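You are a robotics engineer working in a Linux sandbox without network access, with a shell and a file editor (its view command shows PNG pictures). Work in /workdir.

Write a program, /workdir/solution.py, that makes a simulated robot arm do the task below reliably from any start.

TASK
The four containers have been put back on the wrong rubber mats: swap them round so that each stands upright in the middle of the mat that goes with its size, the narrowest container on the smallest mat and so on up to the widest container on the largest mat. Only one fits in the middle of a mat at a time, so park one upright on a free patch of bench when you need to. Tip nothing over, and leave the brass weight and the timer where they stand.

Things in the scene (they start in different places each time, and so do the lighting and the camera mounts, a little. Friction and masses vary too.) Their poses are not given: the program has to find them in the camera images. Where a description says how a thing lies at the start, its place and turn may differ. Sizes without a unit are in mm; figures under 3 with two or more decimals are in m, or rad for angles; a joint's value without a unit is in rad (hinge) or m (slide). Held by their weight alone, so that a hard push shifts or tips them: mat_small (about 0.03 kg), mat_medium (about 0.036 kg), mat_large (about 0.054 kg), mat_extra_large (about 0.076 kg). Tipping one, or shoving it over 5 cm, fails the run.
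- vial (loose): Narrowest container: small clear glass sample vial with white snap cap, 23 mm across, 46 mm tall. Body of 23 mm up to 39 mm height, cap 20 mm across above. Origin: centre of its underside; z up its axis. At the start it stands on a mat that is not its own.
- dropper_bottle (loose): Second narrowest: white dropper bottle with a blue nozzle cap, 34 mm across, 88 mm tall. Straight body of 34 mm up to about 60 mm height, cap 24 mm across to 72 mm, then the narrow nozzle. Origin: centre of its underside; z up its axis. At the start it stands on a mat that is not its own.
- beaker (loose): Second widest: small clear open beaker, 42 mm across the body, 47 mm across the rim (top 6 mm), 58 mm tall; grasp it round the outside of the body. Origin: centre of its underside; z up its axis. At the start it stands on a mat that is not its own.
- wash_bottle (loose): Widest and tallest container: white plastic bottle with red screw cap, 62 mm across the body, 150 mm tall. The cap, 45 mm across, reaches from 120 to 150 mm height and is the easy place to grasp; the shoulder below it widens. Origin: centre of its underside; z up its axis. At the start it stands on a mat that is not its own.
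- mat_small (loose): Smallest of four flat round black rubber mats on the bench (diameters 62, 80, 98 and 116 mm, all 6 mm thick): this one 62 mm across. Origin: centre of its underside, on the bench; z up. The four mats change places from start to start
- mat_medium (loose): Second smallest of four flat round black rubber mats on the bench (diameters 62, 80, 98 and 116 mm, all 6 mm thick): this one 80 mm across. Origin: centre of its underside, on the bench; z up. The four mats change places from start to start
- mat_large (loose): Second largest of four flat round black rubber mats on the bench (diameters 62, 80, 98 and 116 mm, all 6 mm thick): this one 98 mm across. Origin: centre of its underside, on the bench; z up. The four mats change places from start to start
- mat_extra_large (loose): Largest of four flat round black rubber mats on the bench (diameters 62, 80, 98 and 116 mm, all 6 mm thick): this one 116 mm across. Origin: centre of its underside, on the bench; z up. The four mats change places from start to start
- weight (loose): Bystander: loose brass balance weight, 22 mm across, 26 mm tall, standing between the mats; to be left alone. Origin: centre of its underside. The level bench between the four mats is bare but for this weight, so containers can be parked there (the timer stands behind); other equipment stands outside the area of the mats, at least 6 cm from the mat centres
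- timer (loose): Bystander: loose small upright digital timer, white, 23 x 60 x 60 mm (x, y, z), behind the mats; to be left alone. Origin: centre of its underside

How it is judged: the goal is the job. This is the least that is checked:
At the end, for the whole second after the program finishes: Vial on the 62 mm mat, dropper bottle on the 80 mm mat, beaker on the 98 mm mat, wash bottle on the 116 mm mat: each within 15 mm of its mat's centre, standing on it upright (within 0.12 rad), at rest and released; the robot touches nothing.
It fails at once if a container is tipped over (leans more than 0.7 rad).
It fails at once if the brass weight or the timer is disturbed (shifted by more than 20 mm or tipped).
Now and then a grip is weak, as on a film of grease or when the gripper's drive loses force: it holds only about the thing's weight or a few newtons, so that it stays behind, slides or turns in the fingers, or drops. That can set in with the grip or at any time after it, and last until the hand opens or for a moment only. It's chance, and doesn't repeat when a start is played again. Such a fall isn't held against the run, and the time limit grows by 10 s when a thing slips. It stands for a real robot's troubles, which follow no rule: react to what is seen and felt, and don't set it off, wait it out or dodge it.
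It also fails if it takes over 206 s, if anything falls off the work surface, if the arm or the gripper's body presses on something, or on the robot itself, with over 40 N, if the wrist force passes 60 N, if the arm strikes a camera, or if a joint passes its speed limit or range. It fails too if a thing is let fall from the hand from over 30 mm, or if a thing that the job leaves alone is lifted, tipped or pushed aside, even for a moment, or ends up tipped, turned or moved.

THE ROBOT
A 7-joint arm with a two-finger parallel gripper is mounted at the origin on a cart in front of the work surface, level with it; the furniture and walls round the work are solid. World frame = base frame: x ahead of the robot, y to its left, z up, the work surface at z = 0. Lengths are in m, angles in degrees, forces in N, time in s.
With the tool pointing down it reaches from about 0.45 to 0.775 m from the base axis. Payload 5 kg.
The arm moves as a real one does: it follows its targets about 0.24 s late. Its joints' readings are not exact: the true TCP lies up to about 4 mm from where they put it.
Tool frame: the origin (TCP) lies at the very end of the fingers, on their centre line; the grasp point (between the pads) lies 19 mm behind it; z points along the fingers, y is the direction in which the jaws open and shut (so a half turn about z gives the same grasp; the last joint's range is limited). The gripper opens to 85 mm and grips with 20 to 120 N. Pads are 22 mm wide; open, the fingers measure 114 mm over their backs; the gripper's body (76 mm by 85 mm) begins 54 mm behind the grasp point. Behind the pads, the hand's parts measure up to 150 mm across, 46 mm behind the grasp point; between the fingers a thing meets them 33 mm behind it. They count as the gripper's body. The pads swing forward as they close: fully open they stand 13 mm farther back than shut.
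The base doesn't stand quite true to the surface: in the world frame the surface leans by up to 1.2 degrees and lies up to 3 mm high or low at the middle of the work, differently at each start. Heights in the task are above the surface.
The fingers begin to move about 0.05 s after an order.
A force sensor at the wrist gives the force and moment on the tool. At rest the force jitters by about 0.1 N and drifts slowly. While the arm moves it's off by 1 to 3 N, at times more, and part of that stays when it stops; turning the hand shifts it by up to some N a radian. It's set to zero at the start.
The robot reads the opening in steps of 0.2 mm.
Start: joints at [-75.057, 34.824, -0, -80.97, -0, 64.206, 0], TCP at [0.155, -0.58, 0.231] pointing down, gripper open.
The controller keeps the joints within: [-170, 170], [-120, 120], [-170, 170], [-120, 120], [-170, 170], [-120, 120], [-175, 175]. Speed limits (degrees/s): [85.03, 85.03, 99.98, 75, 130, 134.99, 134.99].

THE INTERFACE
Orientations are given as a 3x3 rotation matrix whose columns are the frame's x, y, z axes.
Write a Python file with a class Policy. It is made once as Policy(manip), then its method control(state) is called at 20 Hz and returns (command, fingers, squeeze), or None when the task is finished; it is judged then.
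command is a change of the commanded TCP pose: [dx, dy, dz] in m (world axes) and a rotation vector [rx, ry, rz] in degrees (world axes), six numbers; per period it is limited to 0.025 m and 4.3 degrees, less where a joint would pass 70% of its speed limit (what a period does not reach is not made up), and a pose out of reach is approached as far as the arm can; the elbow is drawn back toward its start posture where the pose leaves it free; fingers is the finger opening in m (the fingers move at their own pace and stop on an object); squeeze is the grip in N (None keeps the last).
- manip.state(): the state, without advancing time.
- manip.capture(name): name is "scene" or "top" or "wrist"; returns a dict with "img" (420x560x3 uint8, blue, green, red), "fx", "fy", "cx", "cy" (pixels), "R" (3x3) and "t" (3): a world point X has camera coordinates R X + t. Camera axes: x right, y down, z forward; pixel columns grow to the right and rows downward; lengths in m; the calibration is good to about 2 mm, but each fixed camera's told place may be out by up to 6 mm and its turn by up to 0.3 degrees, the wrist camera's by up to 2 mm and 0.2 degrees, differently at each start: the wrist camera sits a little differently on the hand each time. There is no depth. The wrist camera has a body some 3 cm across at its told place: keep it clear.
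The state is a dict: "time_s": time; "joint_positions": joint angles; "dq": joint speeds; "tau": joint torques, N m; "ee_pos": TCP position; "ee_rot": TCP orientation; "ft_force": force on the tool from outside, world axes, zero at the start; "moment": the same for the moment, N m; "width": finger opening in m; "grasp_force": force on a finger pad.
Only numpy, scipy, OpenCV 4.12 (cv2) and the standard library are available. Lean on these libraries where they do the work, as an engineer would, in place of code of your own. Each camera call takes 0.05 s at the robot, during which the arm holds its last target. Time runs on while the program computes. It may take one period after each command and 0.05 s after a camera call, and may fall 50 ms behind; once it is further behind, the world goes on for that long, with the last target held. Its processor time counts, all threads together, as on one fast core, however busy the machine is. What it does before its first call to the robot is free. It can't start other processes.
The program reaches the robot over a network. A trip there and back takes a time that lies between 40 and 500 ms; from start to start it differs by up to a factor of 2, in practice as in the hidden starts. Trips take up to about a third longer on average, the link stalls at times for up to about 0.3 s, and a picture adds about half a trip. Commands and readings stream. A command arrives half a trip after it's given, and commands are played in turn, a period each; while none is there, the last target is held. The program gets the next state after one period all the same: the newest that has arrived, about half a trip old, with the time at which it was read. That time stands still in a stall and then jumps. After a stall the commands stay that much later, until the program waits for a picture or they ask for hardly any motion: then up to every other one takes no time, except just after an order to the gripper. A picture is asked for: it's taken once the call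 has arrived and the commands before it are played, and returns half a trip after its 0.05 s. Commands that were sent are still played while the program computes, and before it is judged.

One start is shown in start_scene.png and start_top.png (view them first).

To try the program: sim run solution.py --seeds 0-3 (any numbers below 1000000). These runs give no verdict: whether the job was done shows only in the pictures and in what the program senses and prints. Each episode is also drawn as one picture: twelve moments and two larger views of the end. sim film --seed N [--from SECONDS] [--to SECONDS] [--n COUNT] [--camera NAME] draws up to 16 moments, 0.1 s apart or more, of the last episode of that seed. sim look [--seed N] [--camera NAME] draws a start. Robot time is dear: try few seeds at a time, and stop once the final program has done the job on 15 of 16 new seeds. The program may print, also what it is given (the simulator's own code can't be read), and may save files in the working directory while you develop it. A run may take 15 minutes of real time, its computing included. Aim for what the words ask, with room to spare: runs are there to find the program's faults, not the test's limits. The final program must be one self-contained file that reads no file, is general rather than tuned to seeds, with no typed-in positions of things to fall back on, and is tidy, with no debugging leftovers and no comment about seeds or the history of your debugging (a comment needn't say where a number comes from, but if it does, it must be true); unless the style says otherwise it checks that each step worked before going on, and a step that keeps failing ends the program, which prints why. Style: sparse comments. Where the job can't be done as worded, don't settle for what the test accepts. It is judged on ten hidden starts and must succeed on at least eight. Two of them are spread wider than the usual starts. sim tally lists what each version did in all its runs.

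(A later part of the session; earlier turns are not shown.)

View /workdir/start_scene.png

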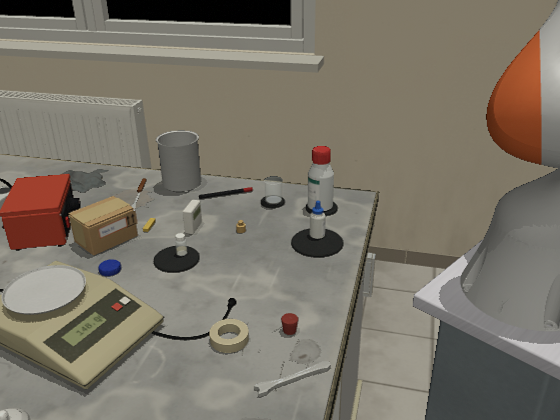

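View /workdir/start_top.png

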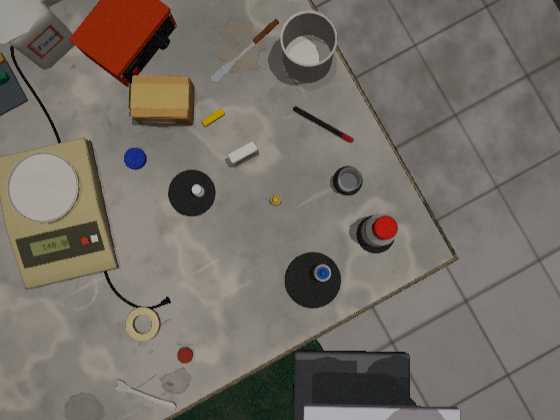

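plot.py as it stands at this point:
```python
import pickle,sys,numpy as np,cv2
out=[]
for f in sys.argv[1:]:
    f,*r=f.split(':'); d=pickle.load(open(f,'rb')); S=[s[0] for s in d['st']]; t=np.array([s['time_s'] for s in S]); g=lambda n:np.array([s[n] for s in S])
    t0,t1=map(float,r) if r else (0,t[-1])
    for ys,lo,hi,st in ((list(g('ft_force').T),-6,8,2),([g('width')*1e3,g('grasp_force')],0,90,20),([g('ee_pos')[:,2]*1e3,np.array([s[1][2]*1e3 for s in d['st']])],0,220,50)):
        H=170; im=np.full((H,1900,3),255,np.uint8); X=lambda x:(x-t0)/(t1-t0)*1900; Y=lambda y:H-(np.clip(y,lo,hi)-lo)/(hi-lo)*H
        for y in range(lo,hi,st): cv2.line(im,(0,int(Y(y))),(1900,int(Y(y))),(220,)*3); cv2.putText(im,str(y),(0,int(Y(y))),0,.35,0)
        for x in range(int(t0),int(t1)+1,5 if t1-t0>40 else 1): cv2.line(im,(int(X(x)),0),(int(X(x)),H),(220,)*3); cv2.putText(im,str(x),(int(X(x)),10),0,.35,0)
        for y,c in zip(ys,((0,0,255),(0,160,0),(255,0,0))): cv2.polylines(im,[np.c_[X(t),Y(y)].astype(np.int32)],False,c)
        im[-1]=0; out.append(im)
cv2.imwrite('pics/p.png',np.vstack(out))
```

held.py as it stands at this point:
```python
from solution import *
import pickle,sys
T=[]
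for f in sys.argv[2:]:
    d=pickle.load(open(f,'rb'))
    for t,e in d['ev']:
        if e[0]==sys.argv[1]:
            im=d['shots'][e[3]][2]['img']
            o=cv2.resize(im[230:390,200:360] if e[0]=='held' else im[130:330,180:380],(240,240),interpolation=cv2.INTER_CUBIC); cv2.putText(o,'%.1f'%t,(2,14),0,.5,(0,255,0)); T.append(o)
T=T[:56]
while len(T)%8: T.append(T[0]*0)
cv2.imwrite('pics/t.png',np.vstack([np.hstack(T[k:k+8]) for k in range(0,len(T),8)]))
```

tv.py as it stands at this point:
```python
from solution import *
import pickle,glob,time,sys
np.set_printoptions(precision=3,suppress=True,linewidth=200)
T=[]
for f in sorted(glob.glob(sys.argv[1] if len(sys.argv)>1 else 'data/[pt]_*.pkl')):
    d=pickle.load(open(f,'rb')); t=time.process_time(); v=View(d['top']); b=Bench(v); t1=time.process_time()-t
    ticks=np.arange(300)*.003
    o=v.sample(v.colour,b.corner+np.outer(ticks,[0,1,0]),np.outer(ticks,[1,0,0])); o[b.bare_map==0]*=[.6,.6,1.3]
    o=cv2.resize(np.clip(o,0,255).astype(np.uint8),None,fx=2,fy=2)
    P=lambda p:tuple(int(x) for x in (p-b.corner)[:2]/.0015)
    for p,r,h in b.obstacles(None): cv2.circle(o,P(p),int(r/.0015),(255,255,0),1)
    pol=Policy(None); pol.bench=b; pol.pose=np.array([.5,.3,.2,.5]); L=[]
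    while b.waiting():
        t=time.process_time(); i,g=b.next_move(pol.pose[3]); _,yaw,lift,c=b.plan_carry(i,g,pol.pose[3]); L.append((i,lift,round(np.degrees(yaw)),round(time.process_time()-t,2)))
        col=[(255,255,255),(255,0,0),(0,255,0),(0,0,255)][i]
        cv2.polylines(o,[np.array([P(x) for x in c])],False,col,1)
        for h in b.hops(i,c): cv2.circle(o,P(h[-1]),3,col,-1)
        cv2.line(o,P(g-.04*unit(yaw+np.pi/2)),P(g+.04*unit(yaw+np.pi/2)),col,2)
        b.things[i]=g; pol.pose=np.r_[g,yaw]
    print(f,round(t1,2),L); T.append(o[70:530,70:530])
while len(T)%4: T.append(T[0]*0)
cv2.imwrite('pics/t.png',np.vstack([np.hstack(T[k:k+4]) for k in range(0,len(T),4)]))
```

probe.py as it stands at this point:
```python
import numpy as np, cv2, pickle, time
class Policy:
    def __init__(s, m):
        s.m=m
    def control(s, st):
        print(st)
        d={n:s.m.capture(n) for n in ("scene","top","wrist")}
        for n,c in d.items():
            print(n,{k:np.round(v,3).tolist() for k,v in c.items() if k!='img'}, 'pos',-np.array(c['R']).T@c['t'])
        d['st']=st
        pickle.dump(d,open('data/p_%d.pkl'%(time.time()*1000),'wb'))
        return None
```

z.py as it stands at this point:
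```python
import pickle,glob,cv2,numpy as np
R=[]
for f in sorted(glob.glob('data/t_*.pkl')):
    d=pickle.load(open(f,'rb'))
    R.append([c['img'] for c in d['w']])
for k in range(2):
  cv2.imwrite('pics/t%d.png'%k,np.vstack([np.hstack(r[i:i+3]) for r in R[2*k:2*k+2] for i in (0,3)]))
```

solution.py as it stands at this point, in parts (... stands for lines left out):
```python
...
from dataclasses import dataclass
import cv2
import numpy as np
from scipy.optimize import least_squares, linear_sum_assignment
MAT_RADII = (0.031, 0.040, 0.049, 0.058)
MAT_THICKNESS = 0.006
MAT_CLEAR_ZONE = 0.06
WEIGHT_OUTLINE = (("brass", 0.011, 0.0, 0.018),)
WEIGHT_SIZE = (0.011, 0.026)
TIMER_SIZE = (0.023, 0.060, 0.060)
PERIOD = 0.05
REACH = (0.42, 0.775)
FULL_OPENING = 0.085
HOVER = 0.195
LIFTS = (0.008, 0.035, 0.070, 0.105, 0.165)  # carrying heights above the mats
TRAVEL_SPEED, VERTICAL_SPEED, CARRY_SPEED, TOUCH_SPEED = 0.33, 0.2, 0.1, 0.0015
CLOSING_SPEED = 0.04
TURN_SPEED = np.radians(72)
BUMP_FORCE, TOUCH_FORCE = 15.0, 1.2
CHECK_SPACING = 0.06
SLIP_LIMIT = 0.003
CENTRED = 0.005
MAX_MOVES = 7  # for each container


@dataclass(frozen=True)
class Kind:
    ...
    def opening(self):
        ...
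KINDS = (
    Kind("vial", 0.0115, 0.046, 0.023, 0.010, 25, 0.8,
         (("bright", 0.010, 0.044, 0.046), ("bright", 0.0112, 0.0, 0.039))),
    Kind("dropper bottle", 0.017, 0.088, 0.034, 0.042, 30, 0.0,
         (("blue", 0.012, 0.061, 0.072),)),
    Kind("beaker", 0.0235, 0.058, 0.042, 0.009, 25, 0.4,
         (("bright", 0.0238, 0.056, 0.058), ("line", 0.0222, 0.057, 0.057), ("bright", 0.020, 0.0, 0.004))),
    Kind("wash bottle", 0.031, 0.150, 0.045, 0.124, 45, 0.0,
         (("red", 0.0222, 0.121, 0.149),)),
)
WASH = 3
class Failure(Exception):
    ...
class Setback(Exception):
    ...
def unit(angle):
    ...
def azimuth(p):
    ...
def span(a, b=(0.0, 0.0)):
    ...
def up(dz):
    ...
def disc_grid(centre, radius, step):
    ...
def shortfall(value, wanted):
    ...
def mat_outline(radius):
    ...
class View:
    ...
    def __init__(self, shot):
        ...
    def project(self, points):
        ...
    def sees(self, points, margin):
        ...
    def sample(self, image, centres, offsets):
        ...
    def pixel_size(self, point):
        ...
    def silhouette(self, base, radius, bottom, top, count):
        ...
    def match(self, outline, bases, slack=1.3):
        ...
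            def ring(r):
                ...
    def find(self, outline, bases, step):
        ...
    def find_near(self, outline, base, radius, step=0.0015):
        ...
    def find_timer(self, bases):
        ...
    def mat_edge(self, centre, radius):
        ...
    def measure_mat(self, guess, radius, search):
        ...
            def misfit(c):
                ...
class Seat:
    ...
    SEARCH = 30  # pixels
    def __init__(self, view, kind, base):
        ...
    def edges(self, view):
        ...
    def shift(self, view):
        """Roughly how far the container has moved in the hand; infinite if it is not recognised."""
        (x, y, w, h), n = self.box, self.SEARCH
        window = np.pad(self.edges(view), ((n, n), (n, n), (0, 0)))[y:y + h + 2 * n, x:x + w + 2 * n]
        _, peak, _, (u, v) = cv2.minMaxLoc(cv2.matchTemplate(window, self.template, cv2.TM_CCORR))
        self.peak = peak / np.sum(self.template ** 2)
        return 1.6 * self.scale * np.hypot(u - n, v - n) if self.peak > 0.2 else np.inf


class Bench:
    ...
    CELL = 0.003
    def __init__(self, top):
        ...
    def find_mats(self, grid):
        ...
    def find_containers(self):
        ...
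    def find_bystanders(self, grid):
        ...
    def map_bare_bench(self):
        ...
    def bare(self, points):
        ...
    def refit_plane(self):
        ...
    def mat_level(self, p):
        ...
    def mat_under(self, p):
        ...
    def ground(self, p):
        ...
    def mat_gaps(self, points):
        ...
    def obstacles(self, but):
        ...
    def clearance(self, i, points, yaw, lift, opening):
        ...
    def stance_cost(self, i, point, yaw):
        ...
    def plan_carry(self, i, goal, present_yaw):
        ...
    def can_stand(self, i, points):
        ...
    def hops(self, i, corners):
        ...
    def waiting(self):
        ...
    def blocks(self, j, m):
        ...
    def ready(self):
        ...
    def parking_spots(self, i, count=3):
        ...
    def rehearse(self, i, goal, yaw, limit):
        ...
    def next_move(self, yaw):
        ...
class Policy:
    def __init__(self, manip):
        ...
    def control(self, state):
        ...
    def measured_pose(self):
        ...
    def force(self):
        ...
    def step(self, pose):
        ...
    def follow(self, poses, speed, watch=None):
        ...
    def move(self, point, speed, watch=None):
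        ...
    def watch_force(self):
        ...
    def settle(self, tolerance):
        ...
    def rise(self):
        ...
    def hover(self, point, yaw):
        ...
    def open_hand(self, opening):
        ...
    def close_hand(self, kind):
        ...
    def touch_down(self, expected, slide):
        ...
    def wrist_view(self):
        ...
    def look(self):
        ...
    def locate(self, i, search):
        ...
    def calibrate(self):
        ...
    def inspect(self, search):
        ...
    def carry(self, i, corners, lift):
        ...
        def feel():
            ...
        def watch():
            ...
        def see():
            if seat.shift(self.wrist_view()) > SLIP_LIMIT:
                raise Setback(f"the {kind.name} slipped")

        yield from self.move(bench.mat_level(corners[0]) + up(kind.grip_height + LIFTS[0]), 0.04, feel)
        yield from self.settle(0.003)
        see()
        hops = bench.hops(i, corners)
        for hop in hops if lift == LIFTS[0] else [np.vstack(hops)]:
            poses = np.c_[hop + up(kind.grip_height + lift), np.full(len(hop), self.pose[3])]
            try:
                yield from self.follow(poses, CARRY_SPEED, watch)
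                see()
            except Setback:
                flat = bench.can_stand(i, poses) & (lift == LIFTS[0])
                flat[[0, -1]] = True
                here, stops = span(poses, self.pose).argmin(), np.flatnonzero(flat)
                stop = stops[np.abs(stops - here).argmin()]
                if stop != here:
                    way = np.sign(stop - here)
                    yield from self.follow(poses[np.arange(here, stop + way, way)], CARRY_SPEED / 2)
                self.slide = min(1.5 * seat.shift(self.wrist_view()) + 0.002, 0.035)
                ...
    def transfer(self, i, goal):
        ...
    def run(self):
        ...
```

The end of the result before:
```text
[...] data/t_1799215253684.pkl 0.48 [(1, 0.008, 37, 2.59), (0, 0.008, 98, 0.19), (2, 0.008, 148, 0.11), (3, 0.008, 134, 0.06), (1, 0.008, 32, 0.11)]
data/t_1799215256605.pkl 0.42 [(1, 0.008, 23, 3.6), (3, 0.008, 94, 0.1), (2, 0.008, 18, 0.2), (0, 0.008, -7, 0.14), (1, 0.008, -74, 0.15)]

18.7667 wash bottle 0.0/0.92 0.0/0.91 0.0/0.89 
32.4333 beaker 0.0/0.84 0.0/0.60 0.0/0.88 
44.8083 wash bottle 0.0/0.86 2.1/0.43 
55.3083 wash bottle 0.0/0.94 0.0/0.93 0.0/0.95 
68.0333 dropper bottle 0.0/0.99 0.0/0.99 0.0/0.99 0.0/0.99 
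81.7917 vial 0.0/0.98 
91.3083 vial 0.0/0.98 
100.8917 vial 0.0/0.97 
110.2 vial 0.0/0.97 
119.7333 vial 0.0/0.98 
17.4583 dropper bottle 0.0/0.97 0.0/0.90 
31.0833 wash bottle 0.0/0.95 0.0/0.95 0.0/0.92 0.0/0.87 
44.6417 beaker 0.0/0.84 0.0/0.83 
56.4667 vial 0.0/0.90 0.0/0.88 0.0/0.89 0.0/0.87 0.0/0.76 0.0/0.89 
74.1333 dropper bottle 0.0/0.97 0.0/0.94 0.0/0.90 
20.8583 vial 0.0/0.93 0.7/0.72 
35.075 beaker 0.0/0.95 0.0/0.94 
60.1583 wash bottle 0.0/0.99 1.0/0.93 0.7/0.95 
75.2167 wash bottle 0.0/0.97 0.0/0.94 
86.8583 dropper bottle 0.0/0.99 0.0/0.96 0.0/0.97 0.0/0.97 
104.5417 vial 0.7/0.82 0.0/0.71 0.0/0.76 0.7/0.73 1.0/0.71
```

```bash
cd /workdir; sed -i 's/return 1.6 \* self.scale/return 3 * self.scale/; s/^SLIP_LIMIT = 0.003/SLIP_LIMIT = 0.0033/; s/min(1.5 \* seat.shift(self.wrist_view()) + 0.002/min(seat.shift(self.wrist_view()) + 0.002/; s/Roughly how far the container has moved in the hand/The slide that would explain how far its edges have moved/' solution.py; cat solution.py hook.py > dev.py; sim run dev.py --seeds 20-23
```

```text
seed 20: ran (75.64 s, 2.01 s of it while the program computed)
  peaks (forces smoothed over 0.04 s; joint_speed as a share of its limit): {'wrist_N': 14.17, 'joint_speed': 0.52}
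  printed:
    data/r_16355585.pkl
    14.1 MOVE beaker [483.1 -51.6   8.4] -> [466.2  69.3   6.8]
    29.2   touch -0.5 w 41.2 0.0/0.79 0.0/0.59 0.0/0.60
    31.5 MOVE wash bottle [576.  145.3   2.3] -> [481.7 -37.9   9.1]
    37.2   HIGH 0.07
    50.0   touch -4.0 w 44.3 0.0/0.72 0.0/0.72
    51.5 MOVE dropper bottle [657.1 270.2   6.7] -> [534.9 126.5   8.6]
    67.4   touch -1.3 w 31.8 0.0/0.98 0.0/0.96 0.0/0.96 0.0/0.95
    Giving up: the dropper bottle is not to be seen standing upright
    74.0 END [272.2, 0.0, 185.5, 2.5] plane [ 1.8 -9.7  7.4] toperr [4.2 6.3 0. ] mount [-0.7 -0.8]
seed 21: ran (140.21 s, 2.97 s of it while the program computed)
  peaks (forces smoothed over 0.04 s; joint_speed as a share of its limit): {'wrist_N': 16.54, 'joint_speed': 0.51}
  printed:
    data/r_16356159.pkl
    13.7 MOVE dropper bottle [486.   -4.1   8.6] -> [454.2 113.5   6.6]
    29.4   touch 0.6 w 31.6 0.0/1.00 0.0/1.00 0.0/1.00
    31.4 MOVE wash bottle [590.5 260.7   6.4] -> [498.7   4.    9.1]
    46.5   touch 1.2 w 44.3 0.0/0.99 0.0/0.95 0.0/0.97 0.0/0.97 0.0/0.97
    48.1 MOVE beaker [445.  235.9   7.8] -> [585.4 261.5   6. ]
    61.6   touch 1.0 w 41.9 
    Trying again: the grip on the beaker gave way
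    64.0 MOVE beaker [446.4 237.4   6.7] -> [585.4 261.5   6. ]
    76.1   touch -1.2 w 41.2 0.0/0.84 0.0/0.83
    78.3 MOVE vial [521.9 426.2   5. ] -> [445.7 238.3   7.1]
    95.5   touch -4.1 w 22.9 10.7/0.74
    Trying again: the vial slipped
    97.7 MOVE vial [521.9 429.4   4.2] -> [445.7 238.3   7.1]
    111.3   touch -0.0 w 21.9 0.0/0.94 0.0/0.82 0.0/0.82 0.0/0.80 0.0/0.95
    113.5 MOVE dropper bottle [454.5 113.7   1.8] -> [527.1 431.3   4. ]
    130.2   touch 0.7 w 31.8 0.0/0.98 0.0/0.99 0.0/0.91 0.0/0.99 0.0/0.98 0.0/0.98
    All four containers stand on their mats.
    138.4 END [0.9, 0.9, 1.0, 0.8] plane [ -5.8 -10.3  11.5] toperr [-2.  -5.5  0. ] mount [ 0.4 -1.4]
seed 22: ran (122.11 s, 2.55 s of it while the program computed)
  peaks (forces smoothed over 0.04 s; joint_speed as a share of its limit): {'wrist_N': 13.19, 'joint_speed': 0.5}
  printed:
    data/r_16355972.pkl
    15.3 MOVE wash bottle [522.7  84.2   1.7] -> [352.9 264.3   1.5]
    30.8   touch 0.5 w 44.3 0.0/0.98 0.0/0.97 0.0/0.98 0.0/0.97 0.0/0.97
    32.5 MOVE dropper bottle [620.8 247.3   1.2] -> [525.4  86.5   2.3]
    47.0   touch 0.8 w 32.1 0.0/1.00 0.0/0.99 0.0/0.99 0.0/1.00
    49.0 MOVE vial [457.7 316.7   1.4] -> [619.  244.6   0.3]
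    64.4   touch 0.1 w 22.2 0.0/0.85 0.0/0.76 0.0/0.79 0.0/0.74 0.0/0.86
    66.7 MOVE beaker [534.5 474.7   1. ] -> [452.7 332.1   1.9]
    79.0   touch 2.5 w 41.5 
    Trying again: the grip on the beaker gave way
    81.2 MOVE beaker [534.1 475.4   1. ] -> [452.7 332.1   1.9]
    92.1   touch 0.5 w 41.5 0.0/0.92 0.0/0.93
    94.3 MOVE wash bottle [353.4 264.   -4.2] -> [534.3 473.8   1.1]
    110.9   touch -0.1 w 44.3 0.0/0.99 0.0/0.98 0.0/0.97 0.0/0.97 0.0/0.95 0.0/0.99
    All four containers stand on their mats.
    120.2 END [2.3, 0.6, 0.6, 0.7] plane [-4.9 -1.   4.1] toperr [ 3.8  3.5 -0. ] mount [-0.8 -1.3]
seed 23: ran (59.63 s, 1.47 s of it while the program computed)
  peaks (forces smoothed over 0.04 s; joint_speed as a share of its limit): {'wrist_N': 10.99, 'joint_speed': 0.49}
  printed:
    data/r_16356135.pkl
    13.0 MOVE dropper bottle [450.2 183.2   8.5] -> [399.3 281.8   8.7]
    25.9   touch -0.2 w 31.8 0.0/0.98 0.0/0.98 0.0/0.98
    27.9 MOVE vial [503.2 337.    8.4] -> [453.5 182.2   5.9]
    41.2   touch 0.3 w 21.9 0.0/0.84 1.3/0.69 1.3/0.65 0.0/0.88
    43.5 MOVE dropper bottle [399.6 281.8   1.5] -> [504.7 334.8   7. ]
    55.6   touch 0.2 w 31.8 0.0/0.99 0.0/0.99 0.0/0.99
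    Giving up: there is no room to move or park any container
    57.6 END [0.2, 0.5, 265.9, 247.4] plane [10.6 -7.4  4.6] toperr [1.5 3.5 0. ] mount [-1.1 -1.3]
seed 20 drawn, picture: /workdir/pics/film_19_20.png
seed 21 drawn, picture: /workdir/pics/film_19_21.png
seed 22 drawn, picture: /workdir/pics/film_19_22.png
seed 23 drawn, picture: /workdir/pics/film_19_23.png
4 run
```

View /workdir/pics/film_19_20.png

View /workdir/pics/film_19_23.png

```bash
cd /workdir; python3 plot.py data/r_16355585.pkl:30:74 data/r_16356159.pkl:48:100 data/r_16355972.pkl:66:96; python3 held.py held data/r_16355585.pkl data/r_16356159.pkl data/r_16355972.pkl
```

View /workdir/pics/p.png

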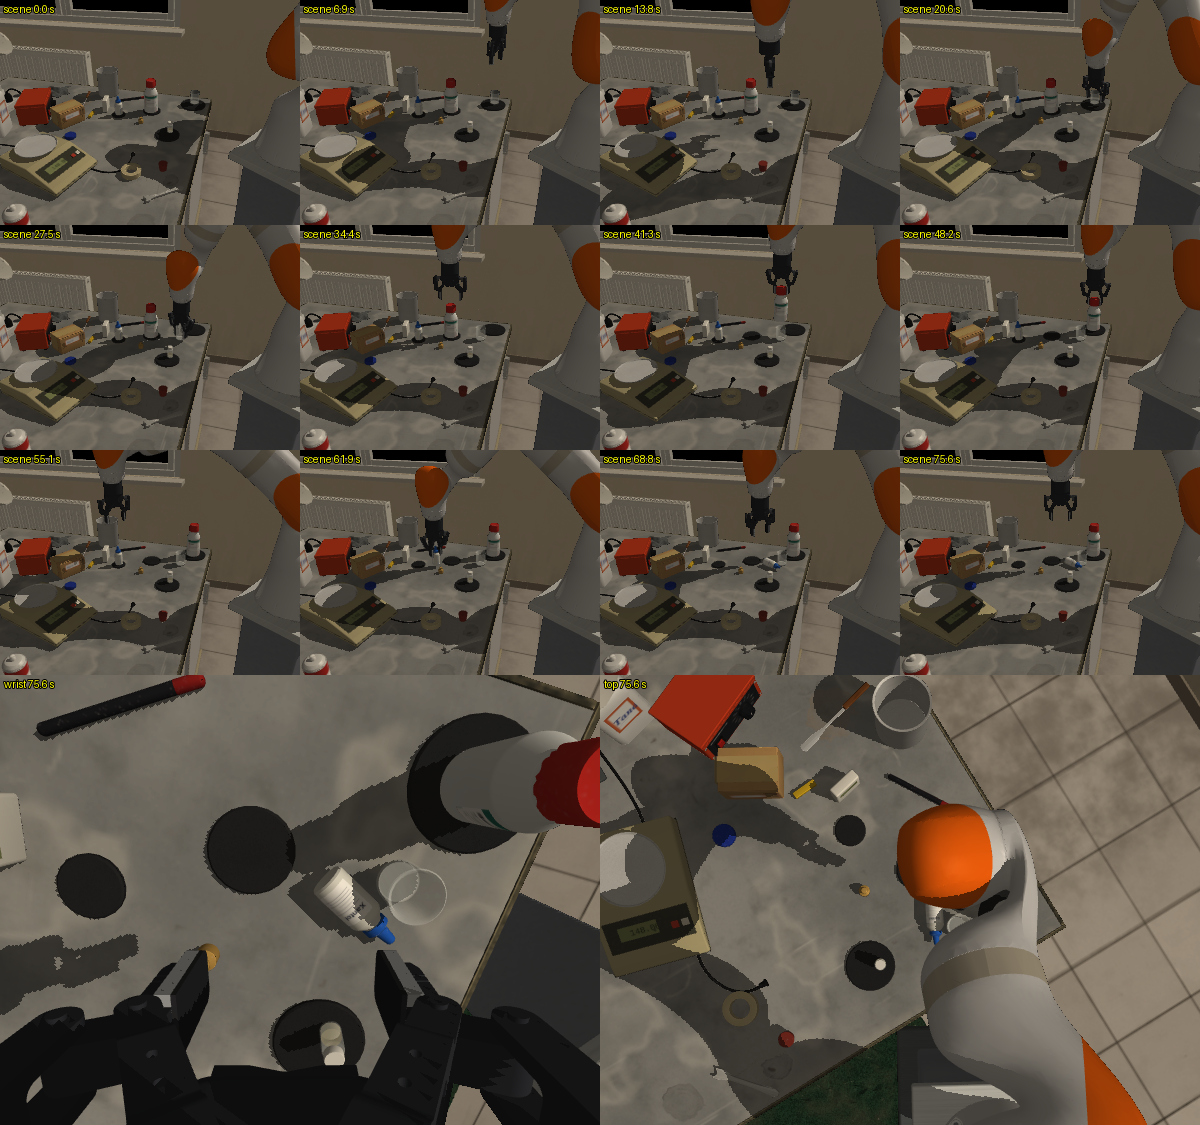

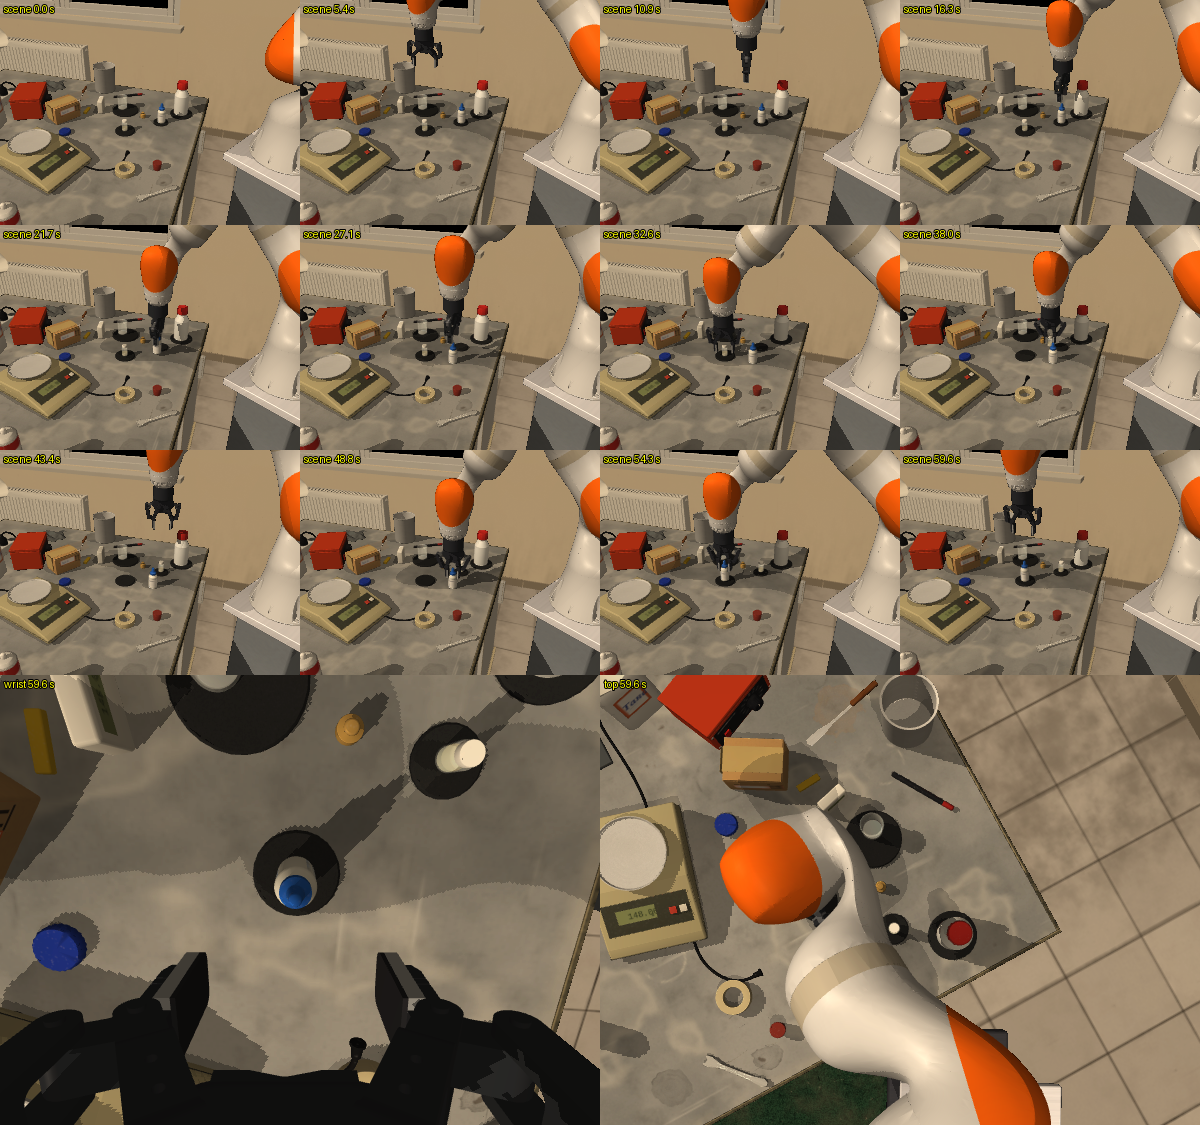

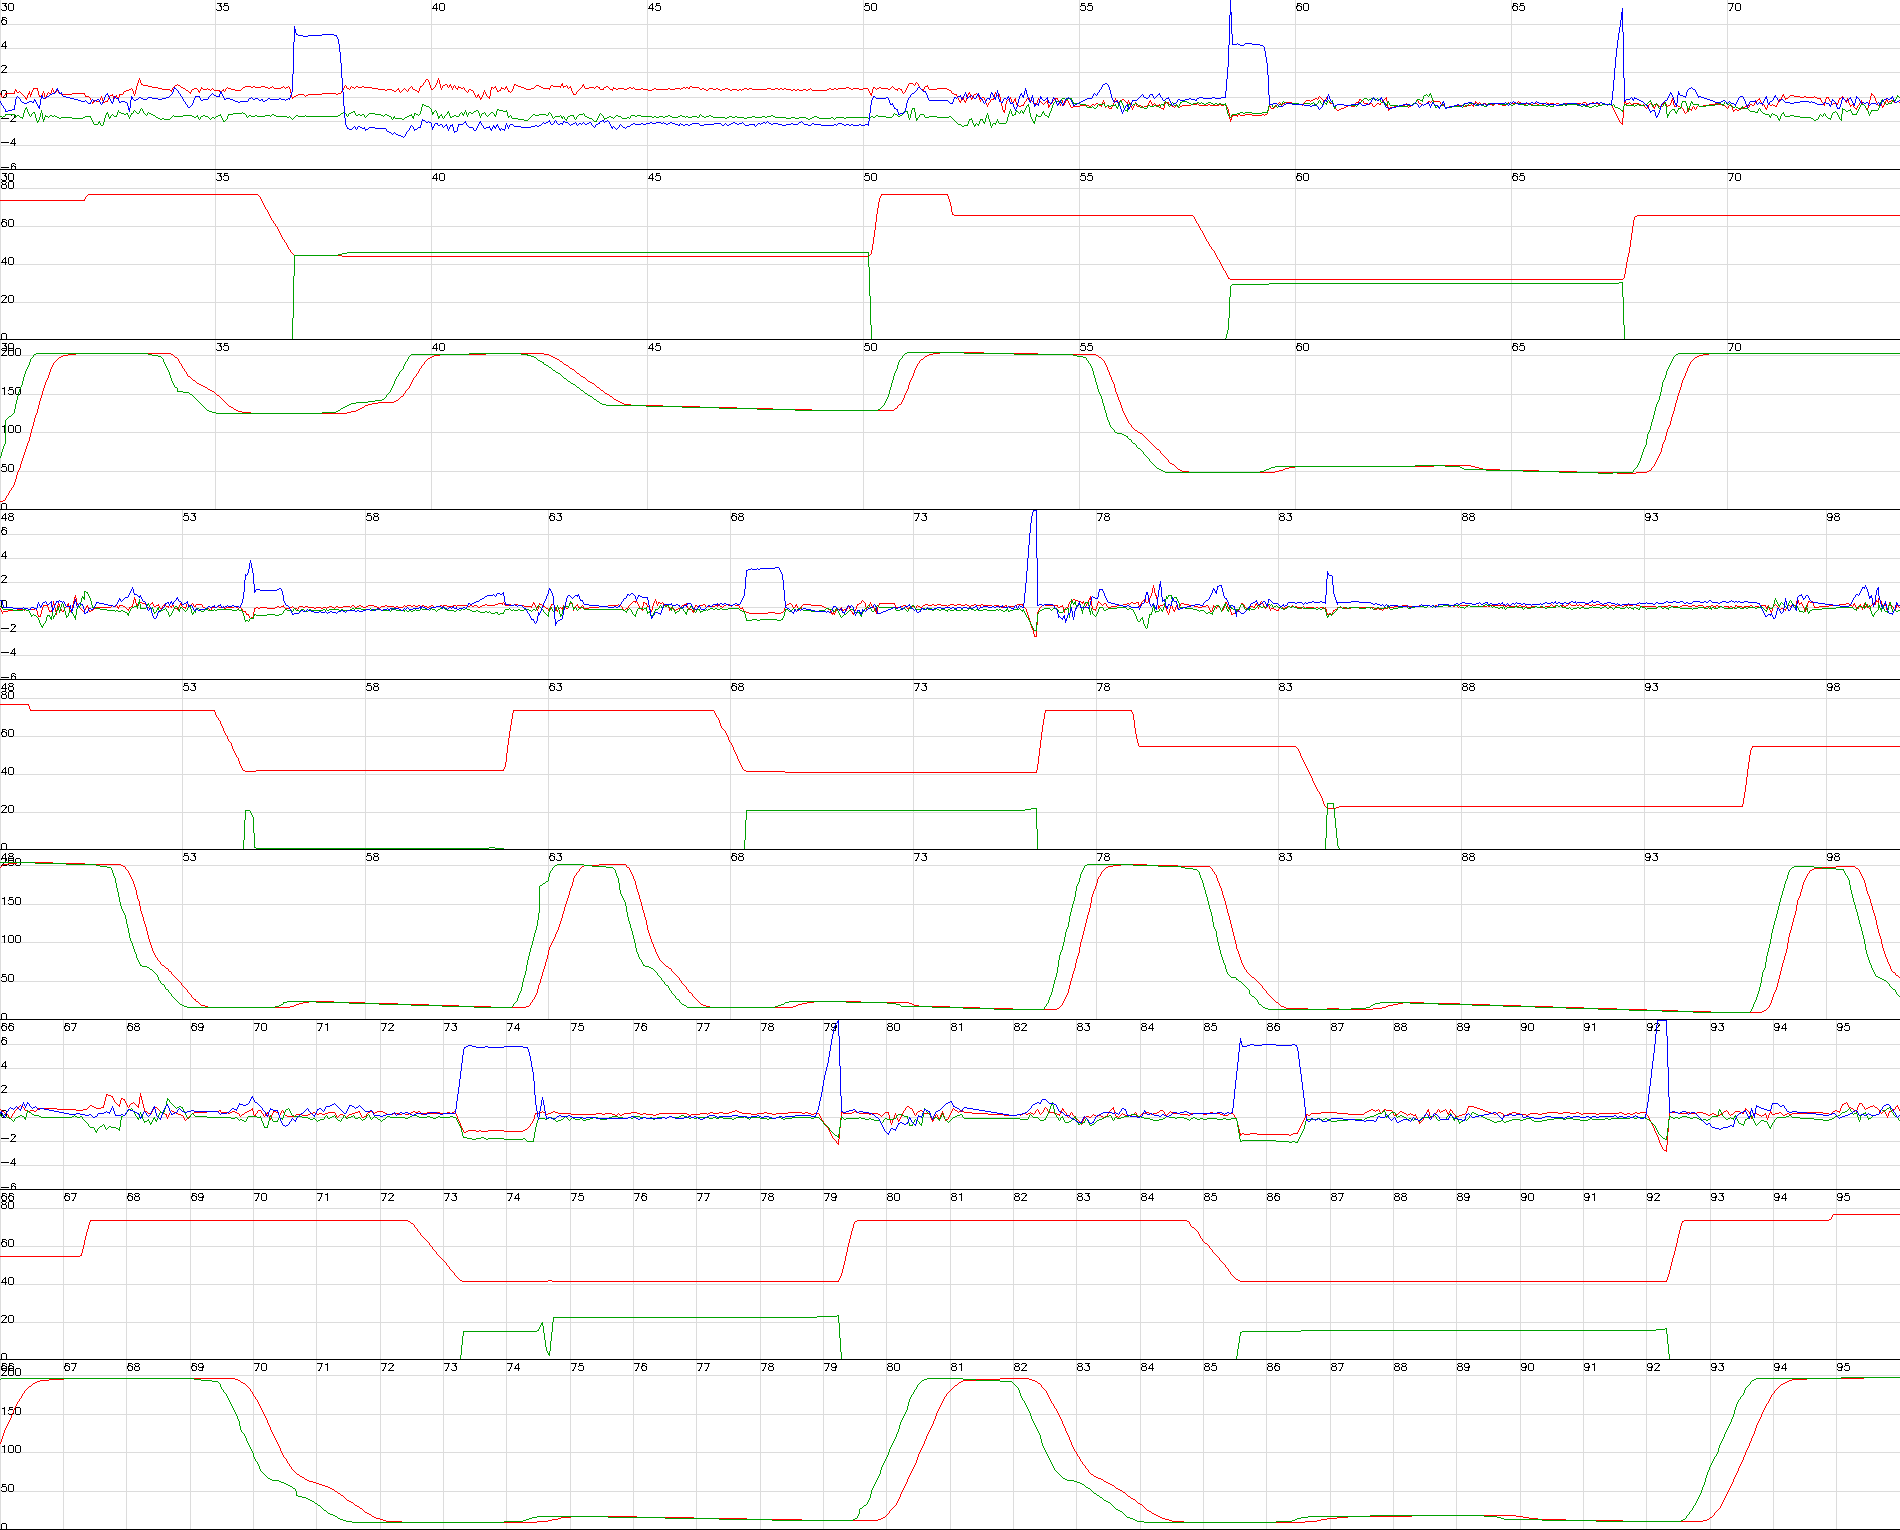

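```bash
cd /workdir; cat > dbg.py <<'E'
from solution import *
import pickle,glob
np.set_printoptions(precision=1,suppress=True,linewidth=200)
d=pickle.load(open('data/r_16355585.pkl','rb')); b=Bench(View(d['top'])); print(b.mats*1e3)
T=[]
for t,n,c in d['shots'][1:7]:
    v=View(c); im=c['img'].copy()
    for m,R in enumerate(MAT_RADII):
        if v.sees(b.mats[m],30):
          for s in (.04,.012):
            p,sh=v.measure_mat(b.mats[m]+[.004,.006,0],R,s); print(t,m,s,p*1e3,round(sh,2),v.match(mat_outline(R),p[None]))
    T.append(im)
cv2.imwrite('pics/w.png',np.vstack([np.hstack(T[:3]),np.hstack(T[3:])]))
d=pickle.load(open('data/r_16356135.pkl','rb')); b=Bench(View(d['top'])); b.things[:2]=b.mats[:2]
print(b.mats*1e3,b.things*1e3,b.waiting(),b.ready(),b.bystanders)
for i in (2,3):
    print([round(b.clearance(i,b.things[i],y,0,KINDS[i].opening)*1e3) for y in np.radians(np.arange(-90,180,15))])
    print([round(b.clearance(i,b.mats[i],y,0,KINDS[i].opening)*1e3) for y in np.radians(np.arange(-90,180,15))])
    for s in b.parking_spots(i): print(i,s*1e3,b.plan_carry(i,s,0),b.rehearse(i,s,0,np.inf))
E
python3 dbg.py; python3 tv.py 'data/r_1635*.pkl'
```

View /workdir/pics/w.png

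```text
[[654.5 265.    6. ]
 [575.5 134.5   6. ]
 [385.  230.    6. ]
 [477.2 -44.5   6. ]]
3.8667 1 0.04 [576.6 143.6   8.6] 0.54 [0.5]
3.8667 1 0.012 [576.6 143.6   8.6] 0.54 [0.5]
3.8667 3 0.04 [481.3 -37.3   8.8] 0.96 [0.8]
3.8667 3 0.012 [481.3 -37.3   8.8] 0.96 [0.8]
6.3417 1 0.04 [576.8 142.6   4.6] 0.46 [0.4]
6.3417 1 0.012 [576.8 142.6   4.6] 0.46 [0.4]
6.3417 3 0.04 [481.5 -39.    8.3] 0.85 [0.8]
6.3417 3 0.012 [481.5 -39.    8.3] 0.85 [0.8]
7.5917 1 0.04 [576.6 143.5   3.2] 0.43 [0.4]
7.5917 1 0.012 [576.6 143.5   3.2] 0.43 [0.4]
7.5917 3 0.04 [481.3 -39.    8.1] 0.87 [0.8]
7.5917 3 0.012 [481.3 -39.    8.1] 0.87 [0.8]
9.4917 0 0.04 [658.1 272.1   4.4] 0.54 [0.5]
9.4917 0 0.012 [658.1 272.1   4.4] 0.54 [0.5]
9.4917 1 0.04 [577.7 139.8   3.3] 0.32 [0.4]
9.4917 1 0.012 [577.7 139.8   3.3] 0.32 [0.4]
9.4917 2 0.04 [382.7 237.4  -4.2] 0.39 [0.5]
9.4917 2 0.012 [382.7 237.4  -4.2] 0.39 [0.5]
9.4917 3 0.04 [481.2 -38.5   6. ] 0.0 [0.2]
9.4917 3 0.012 [481.2 -38.5   6. ] 0.0 [0.2]
11.3083 0 0.04 [658.2 270.1   5.1] 0.64 [0.6]
11.3083 0 0.012 [658.2 270.1   5.1] 0.64 [0.6]
11.3083 1 0.04 [577.7 138.6   7.6] 0.52 [0.5]
11.3083 1 0.012 [577.7 138.6   7.6] 0.52 [0.5]
11.3083 2 0.04 [394.7 236.7  13.7] 0.23 [0.2]
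11.3083 2 0.012 [394.7 236.7  13.7] 0.23 [0.2]
14.3417 1 0.04 [580.3 141.    5. ] 0.48 [0.6]
14.3417 1 0.012 [580.3 141.    5. ] 0.48 [0.6]
14.3417 2 0.04 [389.7 236.6   5.3] 0.77 [0.8]
14.3417 2 0.012 [389.7 236.6   5.3] 0.77 [0.8]
14.3417 3 0.04 [482.7 -35.8  12.1] 0.36 [0.5]
14.3417 3 0.012 [482.7 -35.8  12.1] 0.36 [0.5]
[[452.2 178.8   6. ]
 [503.8 330.5   6. ]
 [442.3  60.5   6. ]
 [632.2 223.3   6. ]] [[452.2 178.8   6. ]
 [503.8 330.5   6. ]
 [649.  226.2   6. ]
 [443.7  62.7   6. ]] [2, 3] [] [(array([0.5, 0.2, 0. ]), 0.011, 0.026), (array([0.4, 0.1, 0. ]), 0.017, 0.06), (array([0.4, 0.1, 0. ]), 0.017, 0.06), (array([0.5, 0.1, 0. ]), 0.017, 0.06)]
[48, 48, 51, 58, 67, 78, 81, 81, 81, 71, 61, 53, 48, 48, 51, 58, 67, 78]
[-71, -71, -72, -72, -73, -72, -72, -71, -71, -71, -70, -71, -71, -71, -72, -72, -73, -72]
2 [577.6  58.3   6. ] (np.float64(2.4847981283088183), np.float64(-0.04383447503002047), 0.035, array([[0.6, 0.2, 0. ],
       [0.6, 0.2, 0. ],
       [0.6, 0.1, 0. ]])) inf
2 [617.6 358.3   6. ] (np.float64(0.2316595115083722), np.float64(-0.09308787252563422), 0.008, array([[0.6, 0.2, 0. ],
       [0.6, 0.3, 0. ],
       [0.6, 0.4, 0. ]])) inf
2 [397.6 278.3   6. ] (np.float64(2.571342973287555), np.float64(0.7348007966048498), 0.035, array([[0.6, 0.2, 0. ],
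       [0.5, 0.2, 0. ],
       [0.4, 0.3, 0. ]])) inf
[-30, -30, -30, -30, -30, -30, -30, -30, -30, -30, -30, -30, -30, -30, -30, -30, -30, -30]
[-37, -37, -37, -37, -37, -37, -37, -37, -37, -37, -37, -37, -37, -37, -37, -37, -37, -37]
3 [577.6  48.3   6. ] (inf, None, None, None) inf
3 [377.6 278.3   6. ] (inf, None, None, None) inf
3 [617.6 378.3   6. ] (inf, None, None, None) inf
data/r_16355585.pkl 0.48 [(3, 0.008, 8, 2.31), (1, 0.008, -12, 0.05), (0, 0.008, 40, 0.06), (2, 0.008, 42, 0.06), (3, 0.07, 118, 0.13)]
data/r_16355972.pkl 0.46 [(3, 0.008, 36, 3.0), (1, 0.008, -15, 0.11), (0, 0.008, 43, 0.1), (2, 0.008, -6, 0.14), (3, 0.008, -68, 0.11)]
Traceback (most recent call last):
  File "/workdir/tv.py", line 14, in <module>
    t=time.process_time(); i,g=b.next_move(pol.pose[3]); _,yaw,lift,c=b.plan_carry(i,g,pol.pose[3]); L.append((i,lift,round(np.degrees(yaw)),round(time.process_time()-t,2)))
                               ~~~~~~~~~~~^^^^^^^^^^^^^
  File "/workdir/solution.py", line 490, in next_move
    raise Failure("there is no room to move or park any container")
solution.Failure: there is no room to move or park any container
```

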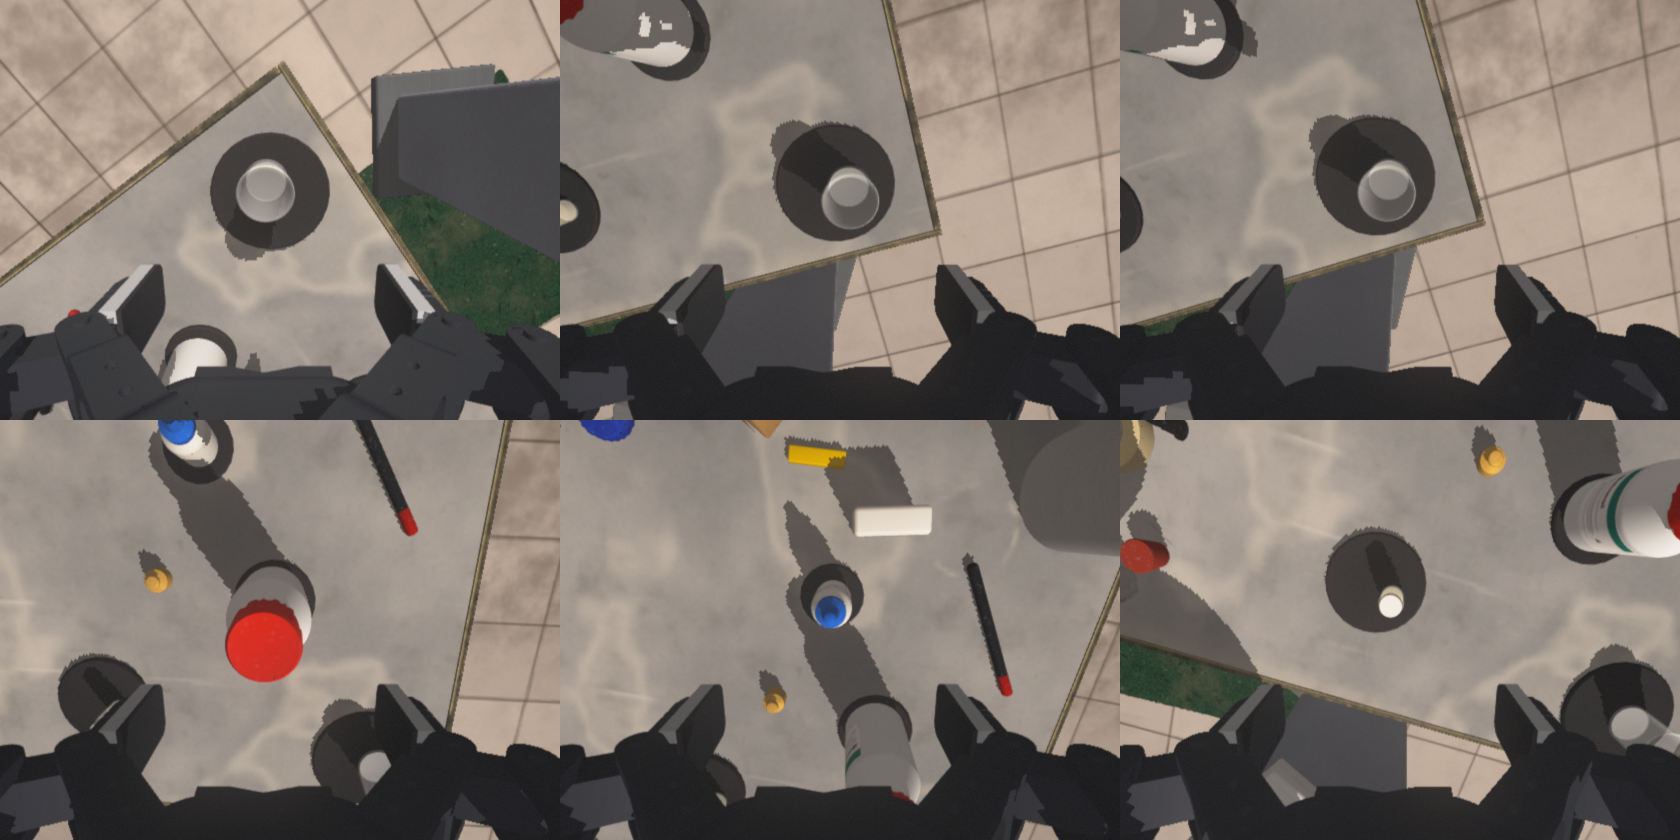

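```bash
cd /workdir; cat > probe.py <<'E'
import pickle, time
class Policy:
    def __init__(s, m): s.m=m
    def control(s, st):
        pickle.dump({n:s.m.capture(n) for n in ("top","scene")},open('data/q_%d.pkl'%(time.time()*1e5%1e9),'wb'))
E
sim run probe.py --seeds 100-131 | tail -1; cat > z.py <<'E'
import pickle,glob,cv2,numpy as np
T=[]
for f in sorted(glob.glob('data/q_*.pkl'))+['data/r_16355585.pkl','data/r_16356135.pkl','data/r_16355972.pkl']:
    T.append(pickle.load(open(f,'rb'))['top']['img'][85:365,120:480])
cv2.imwrite('pics/t.png',np.vstack([np.hstack(T[k:k+5]) for k in range(0,35,5)]))
E
python3 z.py
```

View /workdir/pics/t.png

```text
32 run
```

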